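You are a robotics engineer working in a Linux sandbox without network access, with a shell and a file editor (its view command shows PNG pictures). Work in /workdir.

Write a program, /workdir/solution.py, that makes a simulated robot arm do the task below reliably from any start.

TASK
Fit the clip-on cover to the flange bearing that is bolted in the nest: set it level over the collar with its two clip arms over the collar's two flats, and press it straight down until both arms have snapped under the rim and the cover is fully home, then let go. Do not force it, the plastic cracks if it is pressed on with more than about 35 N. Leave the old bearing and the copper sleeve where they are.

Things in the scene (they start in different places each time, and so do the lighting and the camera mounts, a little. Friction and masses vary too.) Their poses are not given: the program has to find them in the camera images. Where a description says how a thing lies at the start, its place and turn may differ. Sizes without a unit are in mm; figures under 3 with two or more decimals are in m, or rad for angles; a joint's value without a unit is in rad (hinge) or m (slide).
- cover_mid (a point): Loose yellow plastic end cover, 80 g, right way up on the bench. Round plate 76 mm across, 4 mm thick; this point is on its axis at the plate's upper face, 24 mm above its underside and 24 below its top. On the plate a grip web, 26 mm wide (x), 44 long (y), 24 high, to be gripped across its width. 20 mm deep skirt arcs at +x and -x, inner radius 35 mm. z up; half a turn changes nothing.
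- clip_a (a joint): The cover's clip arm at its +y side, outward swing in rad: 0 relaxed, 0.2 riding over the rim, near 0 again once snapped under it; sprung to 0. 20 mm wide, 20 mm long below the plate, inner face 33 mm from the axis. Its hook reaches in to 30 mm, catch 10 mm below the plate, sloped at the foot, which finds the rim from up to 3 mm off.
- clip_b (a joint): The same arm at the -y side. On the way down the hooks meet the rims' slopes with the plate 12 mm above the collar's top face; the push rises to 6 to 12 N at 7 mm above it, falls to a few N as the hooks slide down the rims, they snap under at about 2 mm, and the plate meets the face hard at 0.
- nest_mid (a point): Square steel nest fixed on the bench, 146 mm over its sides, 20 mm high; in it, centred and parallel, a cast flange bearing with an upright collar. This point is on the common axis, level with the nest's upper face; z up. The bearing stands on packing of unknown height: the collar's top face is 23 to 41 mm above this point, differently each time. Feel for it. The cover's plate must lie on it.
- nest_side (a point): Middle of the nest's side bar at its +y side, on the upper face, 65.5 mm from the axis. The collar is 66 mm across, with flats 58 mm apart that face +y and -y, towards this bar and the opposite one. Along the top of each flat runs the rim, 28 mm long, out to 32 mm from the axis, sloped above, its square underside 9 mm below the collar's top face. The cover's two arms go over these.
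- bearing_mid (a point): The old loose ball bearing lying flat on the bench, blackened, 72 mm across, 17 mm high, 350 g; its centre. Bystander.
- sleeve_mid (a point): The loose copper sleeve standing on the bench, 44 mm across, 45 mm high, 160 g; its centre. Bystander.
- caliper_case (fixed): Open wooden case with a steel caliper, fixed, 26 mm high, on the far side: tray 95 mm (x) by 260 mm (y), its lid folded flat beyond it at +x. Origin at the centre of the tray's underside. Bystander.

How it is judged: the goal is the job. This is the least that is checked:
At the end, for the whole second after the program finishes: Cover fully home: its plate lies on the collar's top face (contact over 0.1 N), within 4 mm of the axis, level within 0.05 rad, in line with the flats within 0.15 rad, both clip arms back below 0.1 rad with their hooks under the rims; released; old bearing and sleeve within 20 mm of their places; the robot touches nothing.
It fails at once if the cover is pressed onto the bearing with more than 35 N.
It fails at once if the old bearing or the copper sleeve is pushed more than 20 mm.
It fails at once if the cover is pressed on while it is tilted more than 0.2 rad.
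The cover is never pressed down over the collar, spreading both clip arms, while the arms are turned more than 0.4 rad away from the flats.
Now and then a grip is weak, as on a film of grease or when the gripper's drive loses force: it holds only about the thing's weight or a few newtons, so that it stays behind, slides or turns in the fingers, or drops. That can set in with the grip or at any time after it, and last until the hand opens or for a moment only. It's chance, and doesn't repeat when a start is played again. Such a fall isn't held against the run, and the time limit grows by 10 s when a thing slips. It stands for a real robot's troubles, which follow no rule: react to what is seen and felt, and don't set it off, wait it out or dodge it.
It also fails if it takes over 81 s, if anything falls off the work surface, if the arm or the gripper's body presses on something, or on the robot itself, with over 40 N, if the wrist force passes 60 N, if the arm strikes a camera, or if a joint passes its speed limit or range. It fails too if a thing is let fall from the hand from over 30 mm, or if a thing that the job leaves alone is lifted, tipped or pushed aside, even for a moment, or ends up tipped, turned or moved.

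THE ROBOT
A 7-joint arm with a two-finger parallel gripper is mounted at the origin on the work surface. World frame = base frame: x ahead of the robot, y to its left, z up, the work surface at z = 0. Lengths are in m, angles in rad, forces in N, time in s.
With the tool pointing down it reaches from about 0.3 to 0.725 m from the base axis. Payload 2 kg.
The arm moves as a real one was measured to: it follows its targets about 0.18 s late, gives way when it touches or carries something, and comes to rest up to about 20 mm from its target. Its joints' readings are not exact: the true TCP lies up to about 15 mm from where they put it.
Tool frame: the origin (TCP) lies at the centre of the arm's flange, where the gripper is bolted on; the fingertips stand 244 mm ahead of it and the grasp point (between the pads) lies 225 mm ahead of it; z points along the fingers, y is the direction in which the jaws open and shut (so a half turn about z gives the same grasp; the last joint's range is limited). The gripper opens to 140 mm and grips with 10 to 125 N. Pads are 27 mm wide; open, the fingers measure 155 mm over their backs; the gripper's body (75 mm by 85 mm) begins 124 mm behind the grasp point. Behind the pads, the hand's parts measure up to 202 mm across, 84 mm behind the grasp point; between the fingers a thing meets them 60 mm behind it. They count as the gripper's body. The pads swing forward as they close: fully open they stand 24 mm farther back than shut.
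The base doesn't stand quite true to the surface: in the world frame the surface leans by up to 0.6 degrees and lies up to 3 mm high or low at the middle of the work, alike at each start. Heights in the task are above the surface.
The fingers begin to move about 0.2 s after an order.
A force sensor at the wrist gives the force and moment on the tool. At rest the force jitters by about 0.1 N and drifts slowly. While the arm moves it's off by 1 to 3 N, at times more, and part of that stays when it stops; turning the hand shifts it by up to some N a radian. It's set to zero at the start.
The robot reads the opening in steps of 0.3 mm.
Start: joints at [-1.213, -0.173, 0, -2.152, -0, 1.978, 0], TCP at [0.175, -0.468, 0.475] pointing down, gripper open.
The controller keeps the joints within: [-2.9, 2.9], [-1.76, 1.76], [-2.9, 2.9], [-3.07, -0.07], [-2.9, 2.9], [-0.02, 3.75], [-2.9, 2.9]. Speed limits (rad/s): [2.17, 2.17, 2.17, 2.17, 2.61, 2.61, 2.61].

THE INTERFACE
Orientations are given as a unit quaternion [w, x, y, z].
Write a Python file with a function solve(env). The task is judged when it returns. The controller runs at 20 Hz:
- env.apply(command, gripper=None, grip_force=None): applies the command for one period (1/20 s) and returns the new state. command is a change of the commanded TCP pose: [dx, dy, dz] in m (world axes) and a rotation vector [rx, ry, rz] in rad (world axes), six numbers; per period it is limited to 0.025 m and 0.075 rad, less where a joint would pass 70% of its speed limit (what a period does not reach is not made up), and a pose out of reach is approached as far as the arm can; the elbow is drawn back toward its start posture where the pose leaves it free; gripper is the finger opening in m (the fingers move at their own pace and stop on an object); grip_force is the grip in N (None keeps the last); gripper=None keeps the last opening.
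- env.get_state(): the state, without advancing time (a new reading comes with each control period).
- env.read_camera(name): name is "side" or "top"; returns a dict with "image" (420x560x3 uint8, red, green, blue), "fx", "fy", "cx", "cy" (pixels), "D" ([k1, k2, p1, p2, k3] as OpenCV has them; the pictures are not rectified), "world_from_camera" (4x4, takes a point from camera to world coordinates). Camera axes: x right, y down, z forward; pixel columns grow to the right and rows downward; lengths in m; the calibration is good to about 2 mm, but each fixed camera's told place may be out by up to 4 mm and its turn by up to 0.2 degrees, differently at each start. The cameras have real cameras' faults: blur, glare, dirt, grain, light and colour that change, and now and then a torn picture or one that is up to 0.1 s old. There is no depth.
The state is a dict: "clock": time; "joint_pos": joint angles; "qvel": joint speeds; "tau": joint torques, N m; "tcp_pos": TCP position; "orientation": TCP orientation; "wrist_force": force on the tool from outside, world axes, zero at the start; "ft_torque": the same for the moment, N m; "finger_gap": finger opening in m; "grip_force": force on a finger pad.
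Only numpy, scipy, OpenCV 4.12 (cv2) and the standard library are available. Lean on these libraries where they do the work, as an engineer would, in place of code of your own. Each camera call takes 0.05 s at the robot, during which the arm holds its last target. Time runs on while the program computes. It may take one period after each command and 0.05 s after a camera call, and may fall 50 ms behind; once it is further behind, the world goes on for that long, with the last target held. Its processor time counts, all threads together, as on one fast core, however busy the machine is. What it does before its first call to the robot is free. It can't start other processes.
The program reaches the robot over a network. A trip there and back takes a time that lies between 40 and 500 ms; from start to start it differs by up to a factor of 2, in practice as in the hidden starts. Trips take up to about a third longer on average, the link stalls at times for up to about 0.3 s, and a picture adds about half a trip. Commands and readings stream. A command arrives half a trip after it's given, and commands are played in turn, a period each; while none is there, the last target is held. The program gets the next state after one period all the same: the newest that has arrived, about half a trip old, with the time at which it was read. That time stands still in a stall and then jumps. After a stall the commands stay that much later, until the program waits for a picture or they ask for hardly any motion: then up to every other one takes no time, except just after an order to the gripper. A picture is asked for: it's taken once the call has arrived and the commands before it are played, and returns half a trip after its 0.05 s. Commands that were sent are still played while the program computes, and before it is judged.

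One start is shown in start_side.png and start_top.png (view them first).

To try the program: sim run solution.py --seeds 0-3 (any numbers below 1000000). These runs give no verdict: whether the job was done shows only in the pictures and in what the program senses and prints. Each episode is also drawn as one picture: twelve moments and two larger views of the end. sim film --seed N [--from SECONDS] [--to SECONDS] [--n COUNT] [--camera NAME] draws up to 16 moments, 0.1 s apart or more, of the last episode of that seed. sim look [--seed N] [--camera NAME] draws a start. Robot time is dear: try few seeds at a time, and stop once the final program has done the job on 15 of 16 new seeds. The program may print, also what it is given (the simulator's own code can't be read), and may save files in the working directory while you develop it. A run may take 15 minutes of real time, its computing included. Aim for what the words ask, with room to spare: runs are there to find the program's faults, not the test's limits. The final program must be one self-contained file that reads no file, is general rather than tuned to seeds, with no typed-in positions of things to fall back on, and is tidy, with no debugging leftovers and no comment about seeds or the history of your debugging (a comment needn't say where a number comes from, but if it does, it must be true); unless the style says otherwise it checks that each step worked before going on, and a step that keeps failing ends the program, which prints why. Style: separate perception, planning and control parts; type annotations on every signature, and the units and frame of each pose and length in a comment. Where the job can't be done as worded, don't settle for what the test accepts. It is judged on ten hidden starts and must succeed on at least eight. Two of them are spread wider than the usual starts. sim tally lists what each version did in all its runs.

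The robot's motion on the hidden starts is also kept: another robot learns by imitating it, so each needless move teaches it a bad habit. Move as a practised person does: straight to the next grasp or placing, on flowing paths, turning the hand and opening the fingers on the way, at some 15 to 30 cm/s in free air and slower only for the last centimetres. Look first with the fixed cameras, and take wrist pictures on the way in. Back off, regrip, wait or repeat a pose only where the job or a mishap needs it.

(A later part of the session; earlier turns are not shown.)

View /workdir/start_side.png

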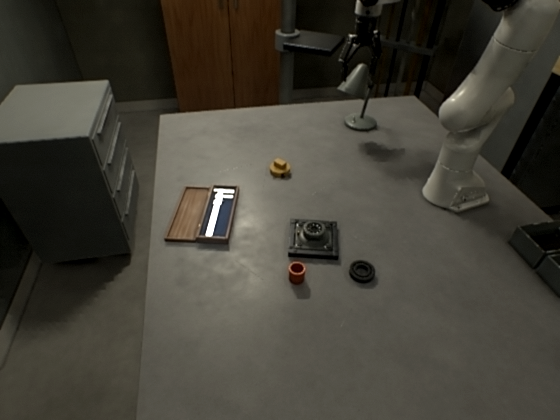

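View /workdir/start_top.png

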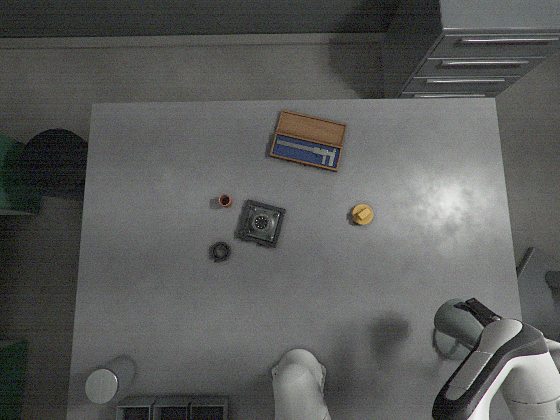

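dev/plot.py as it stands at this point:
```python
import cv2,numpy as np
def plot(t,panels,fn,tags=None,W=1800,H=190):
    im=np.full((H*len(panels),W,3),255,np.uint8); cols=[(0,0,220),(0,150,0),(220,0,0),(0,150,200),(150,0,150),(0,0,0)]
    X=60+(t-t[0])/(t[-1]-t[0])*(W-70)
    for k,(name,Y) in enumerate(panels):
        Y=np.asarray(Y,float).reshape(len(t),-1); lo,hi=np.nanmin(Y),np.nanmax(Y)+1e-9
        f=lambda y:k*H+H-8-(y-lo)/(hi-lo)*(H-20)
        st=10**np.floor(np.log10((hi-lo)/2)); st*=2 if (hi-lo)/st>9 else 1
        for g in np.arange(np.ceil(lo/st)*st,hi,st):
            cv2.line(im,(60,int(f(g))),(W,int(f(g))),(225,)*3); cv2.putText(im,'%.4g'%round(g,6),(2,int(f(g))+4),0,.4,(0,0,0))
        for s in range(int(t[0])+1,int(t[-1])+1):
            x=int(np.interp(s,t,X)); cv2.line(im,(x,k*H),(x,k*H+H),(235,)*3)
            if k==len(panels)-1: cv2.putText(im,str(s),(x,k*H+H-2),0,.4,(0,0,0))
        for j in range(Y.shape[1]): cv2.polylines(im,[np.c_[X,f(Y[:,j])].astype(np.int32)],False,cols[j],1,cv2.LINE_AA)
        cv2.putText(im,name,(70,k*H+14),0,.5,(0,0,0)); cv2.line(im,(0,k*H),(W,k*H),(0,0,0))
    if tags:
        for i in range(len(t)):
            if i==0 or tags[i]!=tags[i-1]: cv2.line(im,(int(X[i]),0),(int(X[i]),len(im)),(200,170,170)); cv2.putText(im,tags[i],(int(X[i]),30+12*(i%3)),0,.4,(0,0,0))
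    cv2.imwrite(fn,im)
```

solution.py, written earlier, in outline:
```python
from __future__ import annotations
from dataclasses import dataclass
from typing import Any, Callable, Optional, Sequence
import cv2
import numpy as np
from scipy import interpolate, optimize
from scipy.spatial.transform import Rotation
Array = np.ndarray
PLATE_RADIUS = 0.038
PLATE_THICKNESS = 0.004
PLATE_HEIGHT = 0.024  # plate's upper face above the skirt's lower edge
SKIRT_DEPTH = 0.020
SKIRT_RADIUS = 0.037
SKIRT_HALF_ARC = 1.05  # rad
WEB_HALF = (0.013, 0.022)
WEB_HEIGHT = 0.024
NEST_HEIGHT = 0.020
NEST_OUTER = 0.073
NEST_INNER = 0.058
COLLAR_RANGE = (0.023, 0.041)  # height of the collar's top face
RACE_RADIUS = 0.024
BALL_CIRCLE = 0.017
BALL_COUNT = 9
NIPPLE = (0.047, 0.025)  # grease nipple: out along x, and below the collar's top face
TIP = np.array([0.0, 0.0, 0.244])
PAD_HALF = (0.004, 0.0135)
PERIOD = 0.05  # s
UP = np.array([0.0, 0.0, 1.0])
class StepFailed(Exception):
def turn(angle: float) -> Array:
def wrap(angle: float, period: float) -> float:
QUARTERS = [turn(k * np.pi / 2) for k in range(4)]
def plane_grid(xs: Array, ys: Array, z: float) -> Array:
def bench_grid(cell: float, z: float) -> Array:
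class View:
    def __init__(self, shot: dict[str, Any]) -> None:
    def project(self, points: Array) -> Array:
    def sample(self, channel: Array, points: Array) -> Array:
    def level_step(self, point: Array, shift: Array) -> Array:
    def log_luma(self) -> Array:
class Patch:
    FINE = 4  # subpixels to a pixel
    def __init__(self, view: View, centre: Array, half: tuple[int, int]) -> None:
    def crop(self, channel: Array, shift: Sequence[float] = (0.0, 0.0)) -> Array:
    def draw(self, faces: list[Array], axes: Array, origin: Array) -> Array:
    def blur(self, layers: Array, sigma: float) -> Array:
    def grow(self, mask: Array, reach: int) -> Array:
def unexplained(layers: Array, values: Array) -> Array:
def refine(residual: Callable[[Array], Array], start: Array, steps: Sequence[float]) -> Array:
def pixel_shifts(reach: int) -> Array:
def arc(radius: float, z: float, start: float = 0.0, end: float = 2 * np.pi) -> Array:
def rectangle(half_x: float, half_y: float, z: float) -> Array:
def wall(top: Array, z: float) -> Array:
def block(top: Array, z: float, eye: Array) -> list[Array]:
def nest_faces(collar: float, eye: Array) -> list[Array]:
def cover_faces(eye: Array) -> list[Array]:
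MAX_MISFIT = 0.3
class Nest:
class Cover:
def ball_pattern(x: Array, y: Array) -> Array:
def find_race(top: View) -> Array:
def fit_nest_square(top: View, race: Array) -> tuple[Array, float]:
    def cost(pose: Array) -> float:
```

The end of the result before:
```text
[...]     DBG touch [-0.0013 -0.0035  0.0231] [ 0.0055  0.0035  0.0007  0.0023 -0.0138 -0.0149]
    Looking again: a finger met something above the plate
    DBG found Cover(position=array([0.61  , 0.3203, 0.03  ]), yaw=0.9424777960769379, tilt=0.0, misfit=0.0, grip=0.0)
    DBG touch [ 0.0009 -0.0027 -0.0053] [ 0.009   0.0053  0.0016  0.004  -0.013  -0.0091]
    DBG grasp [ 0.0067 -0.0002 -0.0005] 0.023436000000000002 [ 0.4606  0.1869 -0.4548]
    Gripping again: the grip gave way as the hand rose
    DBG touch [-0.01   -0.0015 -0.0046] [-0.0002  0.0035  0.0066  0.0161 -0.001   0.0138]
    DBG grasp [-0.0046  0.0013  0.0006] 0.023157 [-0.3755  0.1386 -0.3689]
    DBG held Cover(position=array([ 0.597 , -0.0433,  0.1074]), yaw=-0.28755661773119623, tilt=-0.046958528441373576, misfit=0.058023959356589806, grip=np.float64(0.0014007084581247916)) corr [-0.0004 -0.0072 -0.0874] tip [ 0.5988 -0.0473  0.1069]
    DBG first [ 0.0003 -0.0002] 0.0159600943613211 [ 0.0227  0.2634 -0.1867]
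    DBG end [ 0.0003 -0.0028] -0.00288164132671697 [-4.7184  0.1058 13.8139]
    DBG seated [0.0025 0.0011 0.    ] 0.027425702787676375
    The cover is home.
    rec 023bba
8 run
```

```bash
cd /workdir; python3 dev/a5.py data/rb_0fcd5f.pkl /tmp/f.png 7 20;python3 dev/a5.py data/rb_023bba.pkl /tmp/g.png 3 23; python3 dev/a5.py data/rb_3c3d2d.pkl /tmp/i.png 6 25; python3 dev/a5.py c data/rb_{fa18ae,3c3d2d,0fcd5f,dccbe3}.pkl
```

View /tmp/f.png

View /tmp/g.png

View /tmp/h.png

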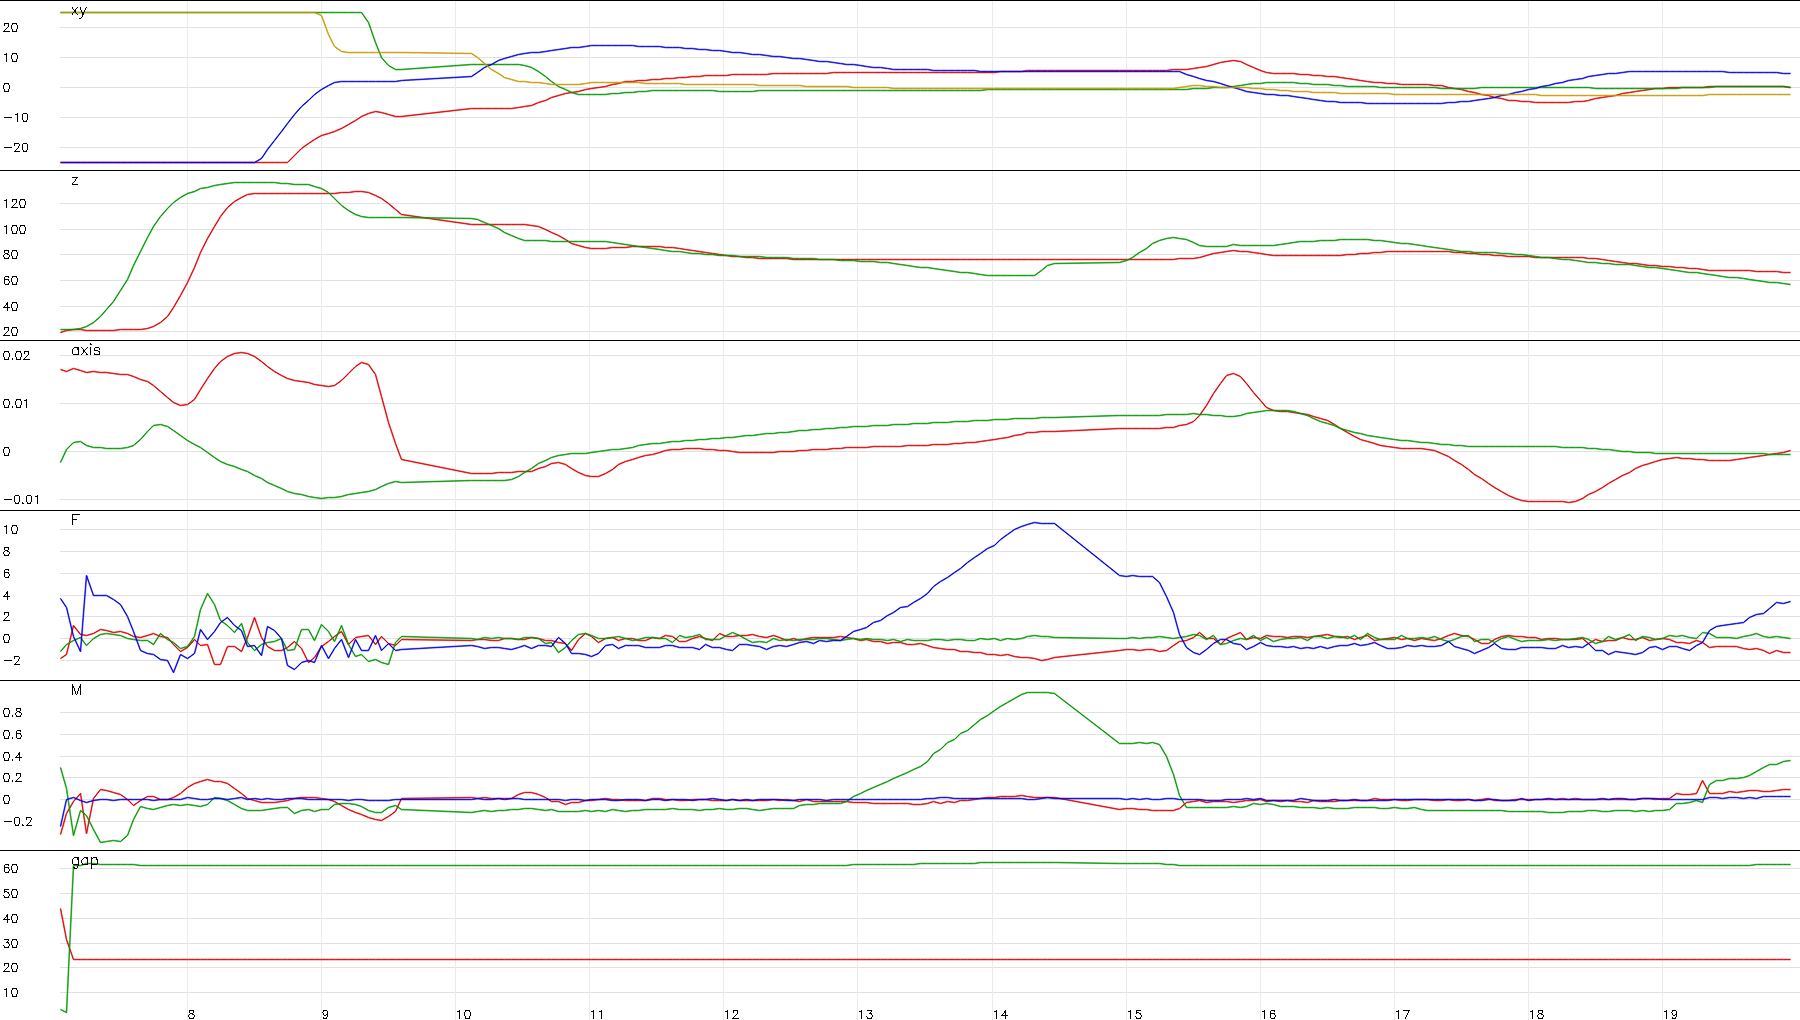

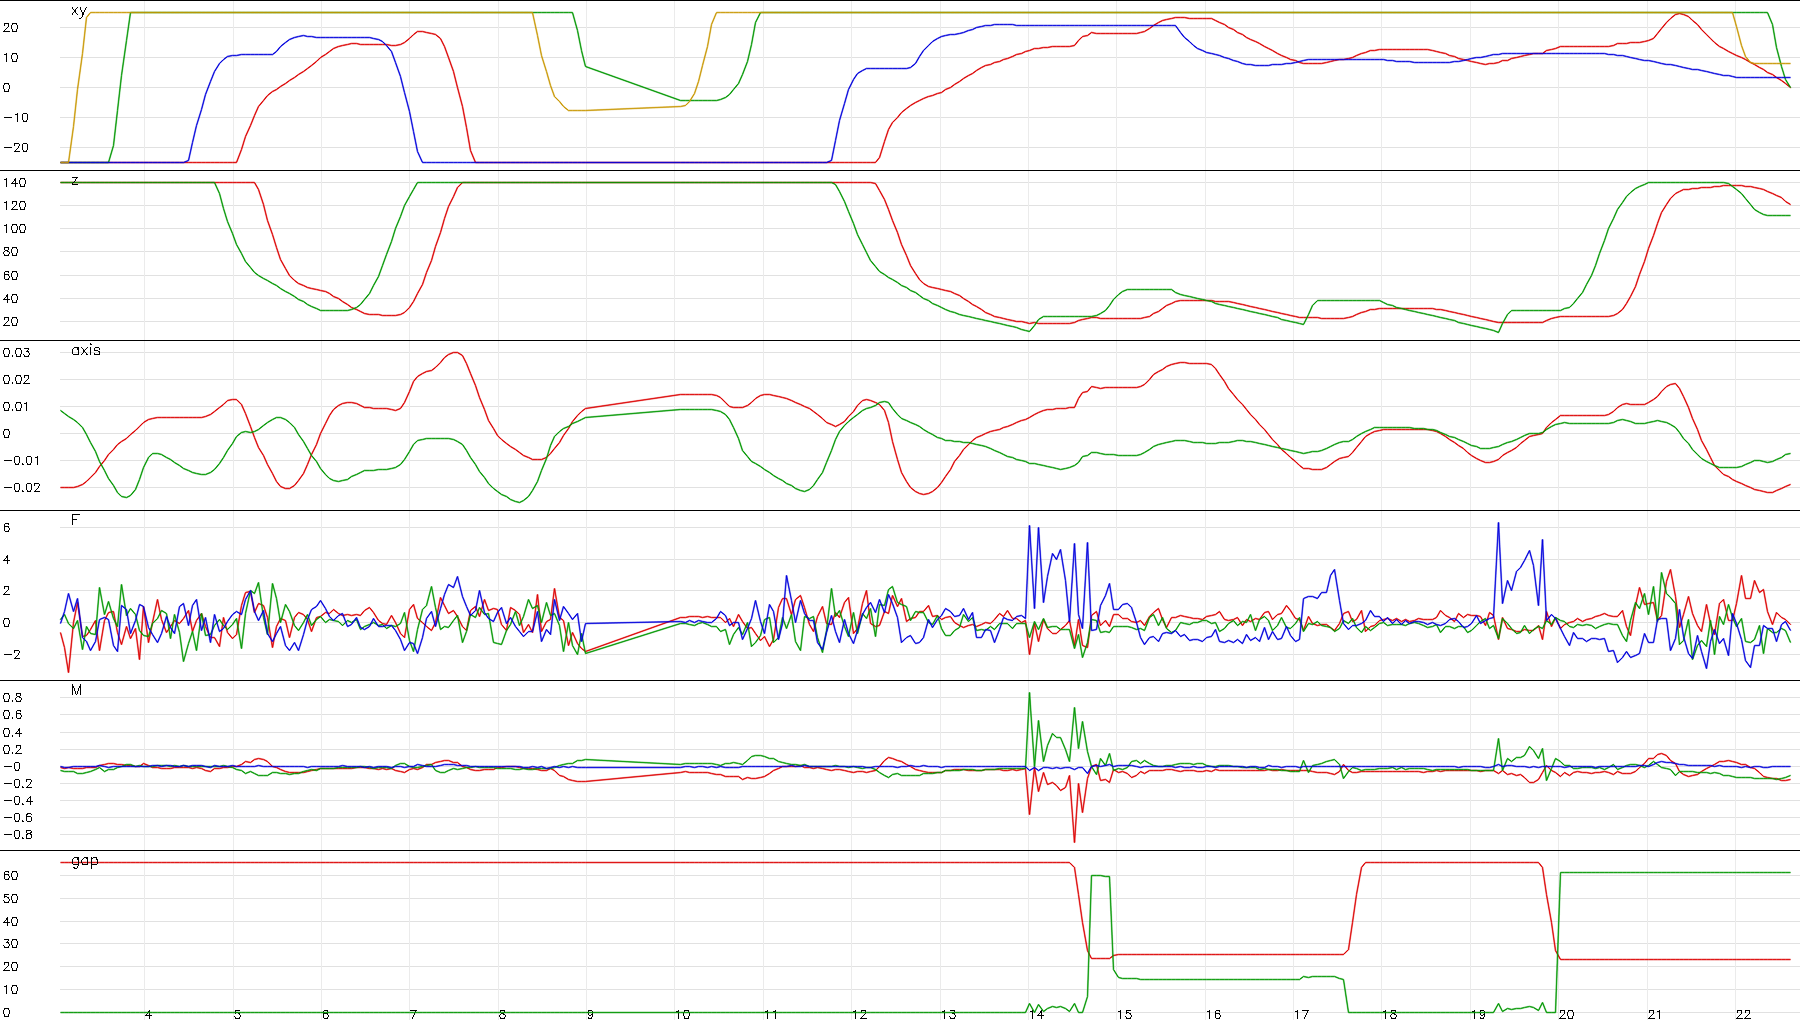

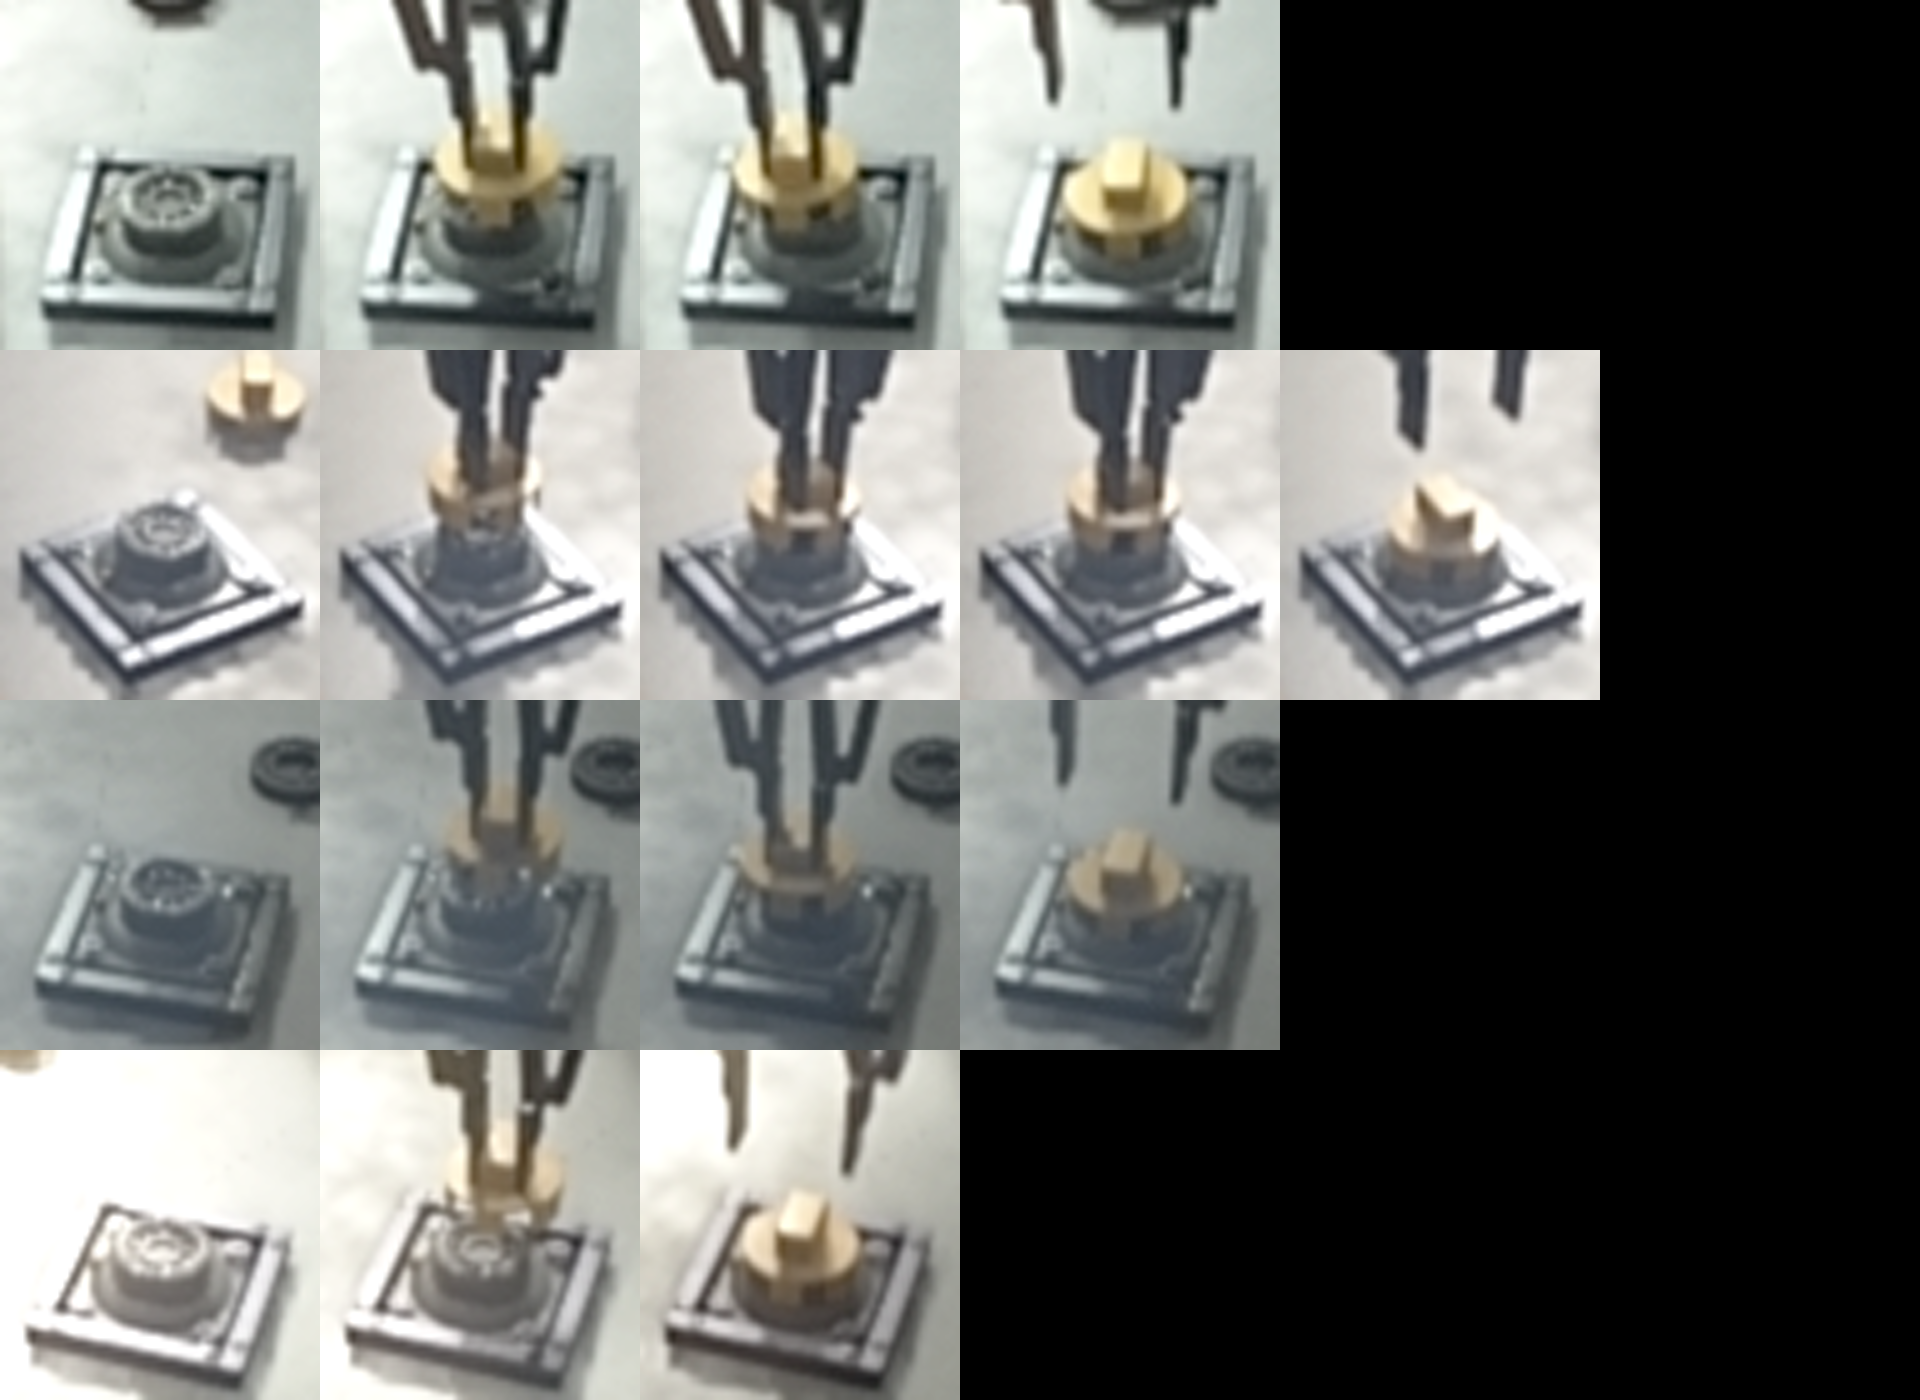

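```bash
cd /workdir; cat > dev/kin.py <<'E'
import sys; sys.path.insert(0,'.')
from solution import *
import pickle,glob
DH=[(0,.333,0),(0,0,-np.pi/2),(0,.316,np.pi/2),(.0825,0,np.pi/2),(-.0825,.384,-np.pi/2),(0,0,np.pi/2),(.088,.107,np.pi/2)]
def fk(q):
    R=np.eye(3);p=np.zeros(3);Z=[];O=[]
    for (a,d,al),th in zip(DH,q):
        c,s=np.cos(al),np.sin(al); p=p+R[:,0]*a; R=R@np.array([[1,0,0],[0,c,-s],[0,s,c]])@turn(th); p=p+R[:,2]*d; Z.append(R[:,2]);O.append(p)
    Z=np.array(Z); return p,R,np.vstack([np.cross(Z,p-np.array(O)).T,Z.T])
def series(f):
    L,I,N=pickle.load(open(f,'rb')); g=lambda k:np.array([l[2][k] for l in L]); s0=I[0][2]
    P=s0['tcp_pos']+np.cumsum([l[0][:3] for l in L],0); r=Rotation.from_quat(s0['orientation'],scalar_first=True); RR=[]
    for l in L: r=Rotation.from_rotvec(l[0][3:])*r; RR.append(r)
    q=g('joint_pos'); qt=[]
    for i in range(len(L)):
        x=q[min(i+8,len(L)-1)].copy()
        for _ in range(3):
            p,R,J=fk(x); x+=np.linalg.pinv(J)@np.r_[P[i]-p,Rotation.from_matrix(RR[i].as_matrix()@R.T).as_rotvec()]
        qt.append(x)
    trip=((I[1][2]['clock']-I[0][2]['clock'])-.05)/1.5
    return dict(t=g('clock'),q=q,qt=np.array(qt),F=g('wrist_force'),trip=trip,L=L,I=I,N=N,gap=g('finger_gap'),qv=g('qvel'))
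if __name__=='__main__':
    from plot import plot
    S=series('data/rb_0fcd5f.pkl'); s=S['L'][150][2]; p,R,J=fk(s['joint_pos']); print(p-s['tcp_pos'],Rotation.from_matrix(R).as_quat(scalar_first=True),s['orientation'],S['trip'])
    t=S['t']; m=(t>8.5)&(t<20); ref=S['q'][m][-1]
    plot(t[m],[('j%d'%(j+1),((np.c_[S['q'][:,j],np.interp(t-S['trip']-.05,t,S['qt'][:,j])]-ref[j])[m]*1e3).clip(-100,60)) for j in (0,1,2,3,4,5)],'/tmp/f.png',H=220)
    for r in (.45,.55,.65):
        x=np.array([0,.3,0,-2.2,0,2.5,0.])
        for _ in range(20):
            p,R,J=fk(x); x+=np.linalg.pinv(J)@np.r_[[r,0,.32]-p,(pointing_down(0)*Rotation.from_matrix(R).inv()).as_rotvec()]
        print(r,x.round(2),'down',(np.linalg.pinv(J)@[0,0,-1,0,0,0]).round(2),'out',(np.linalg.pinv(J)@[1,0,0,0,0,0]).round(2))
E
python3 dev/kin.py
```

View /tmp/f.png

```text
[ 6.32786611e-07 -7.34365950e-08 -3.39940317e-05] [ 0.00707885 -0.56353996  0.82603568 -0.00613674] [ 0.00707885 -0.56353996  0.82603568 -0.00613674] 0.19999999999999998
0.45 [-0.   -0.12  0.   -2.53  0.    2.41  0.  ] down [-0.    2.03 -0.   -0.83 -0.    2.86 -0.  ] out [ 0.    2.82  0.    3.2  -0.   -0.38  0.  ]
0.55 [ 0.    0.15  0.   -2.19 -0.    2.34  0.  ] down [ 0.    1.63  0.   -0.74 -0.    2.37  0.  ] out [ 0.    2.63 -0.    3.64  0.   -1.01 -0.  ]
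0.65 [ 0.    0.42 -0.   -1.79  0.    2.21  0.  ] down [ 0.    1.3   0.   -0.76  0.    2.05  0.  ] out [-0.    2.88  0.    4.52 -0.   -1.64 -0.  ]
```

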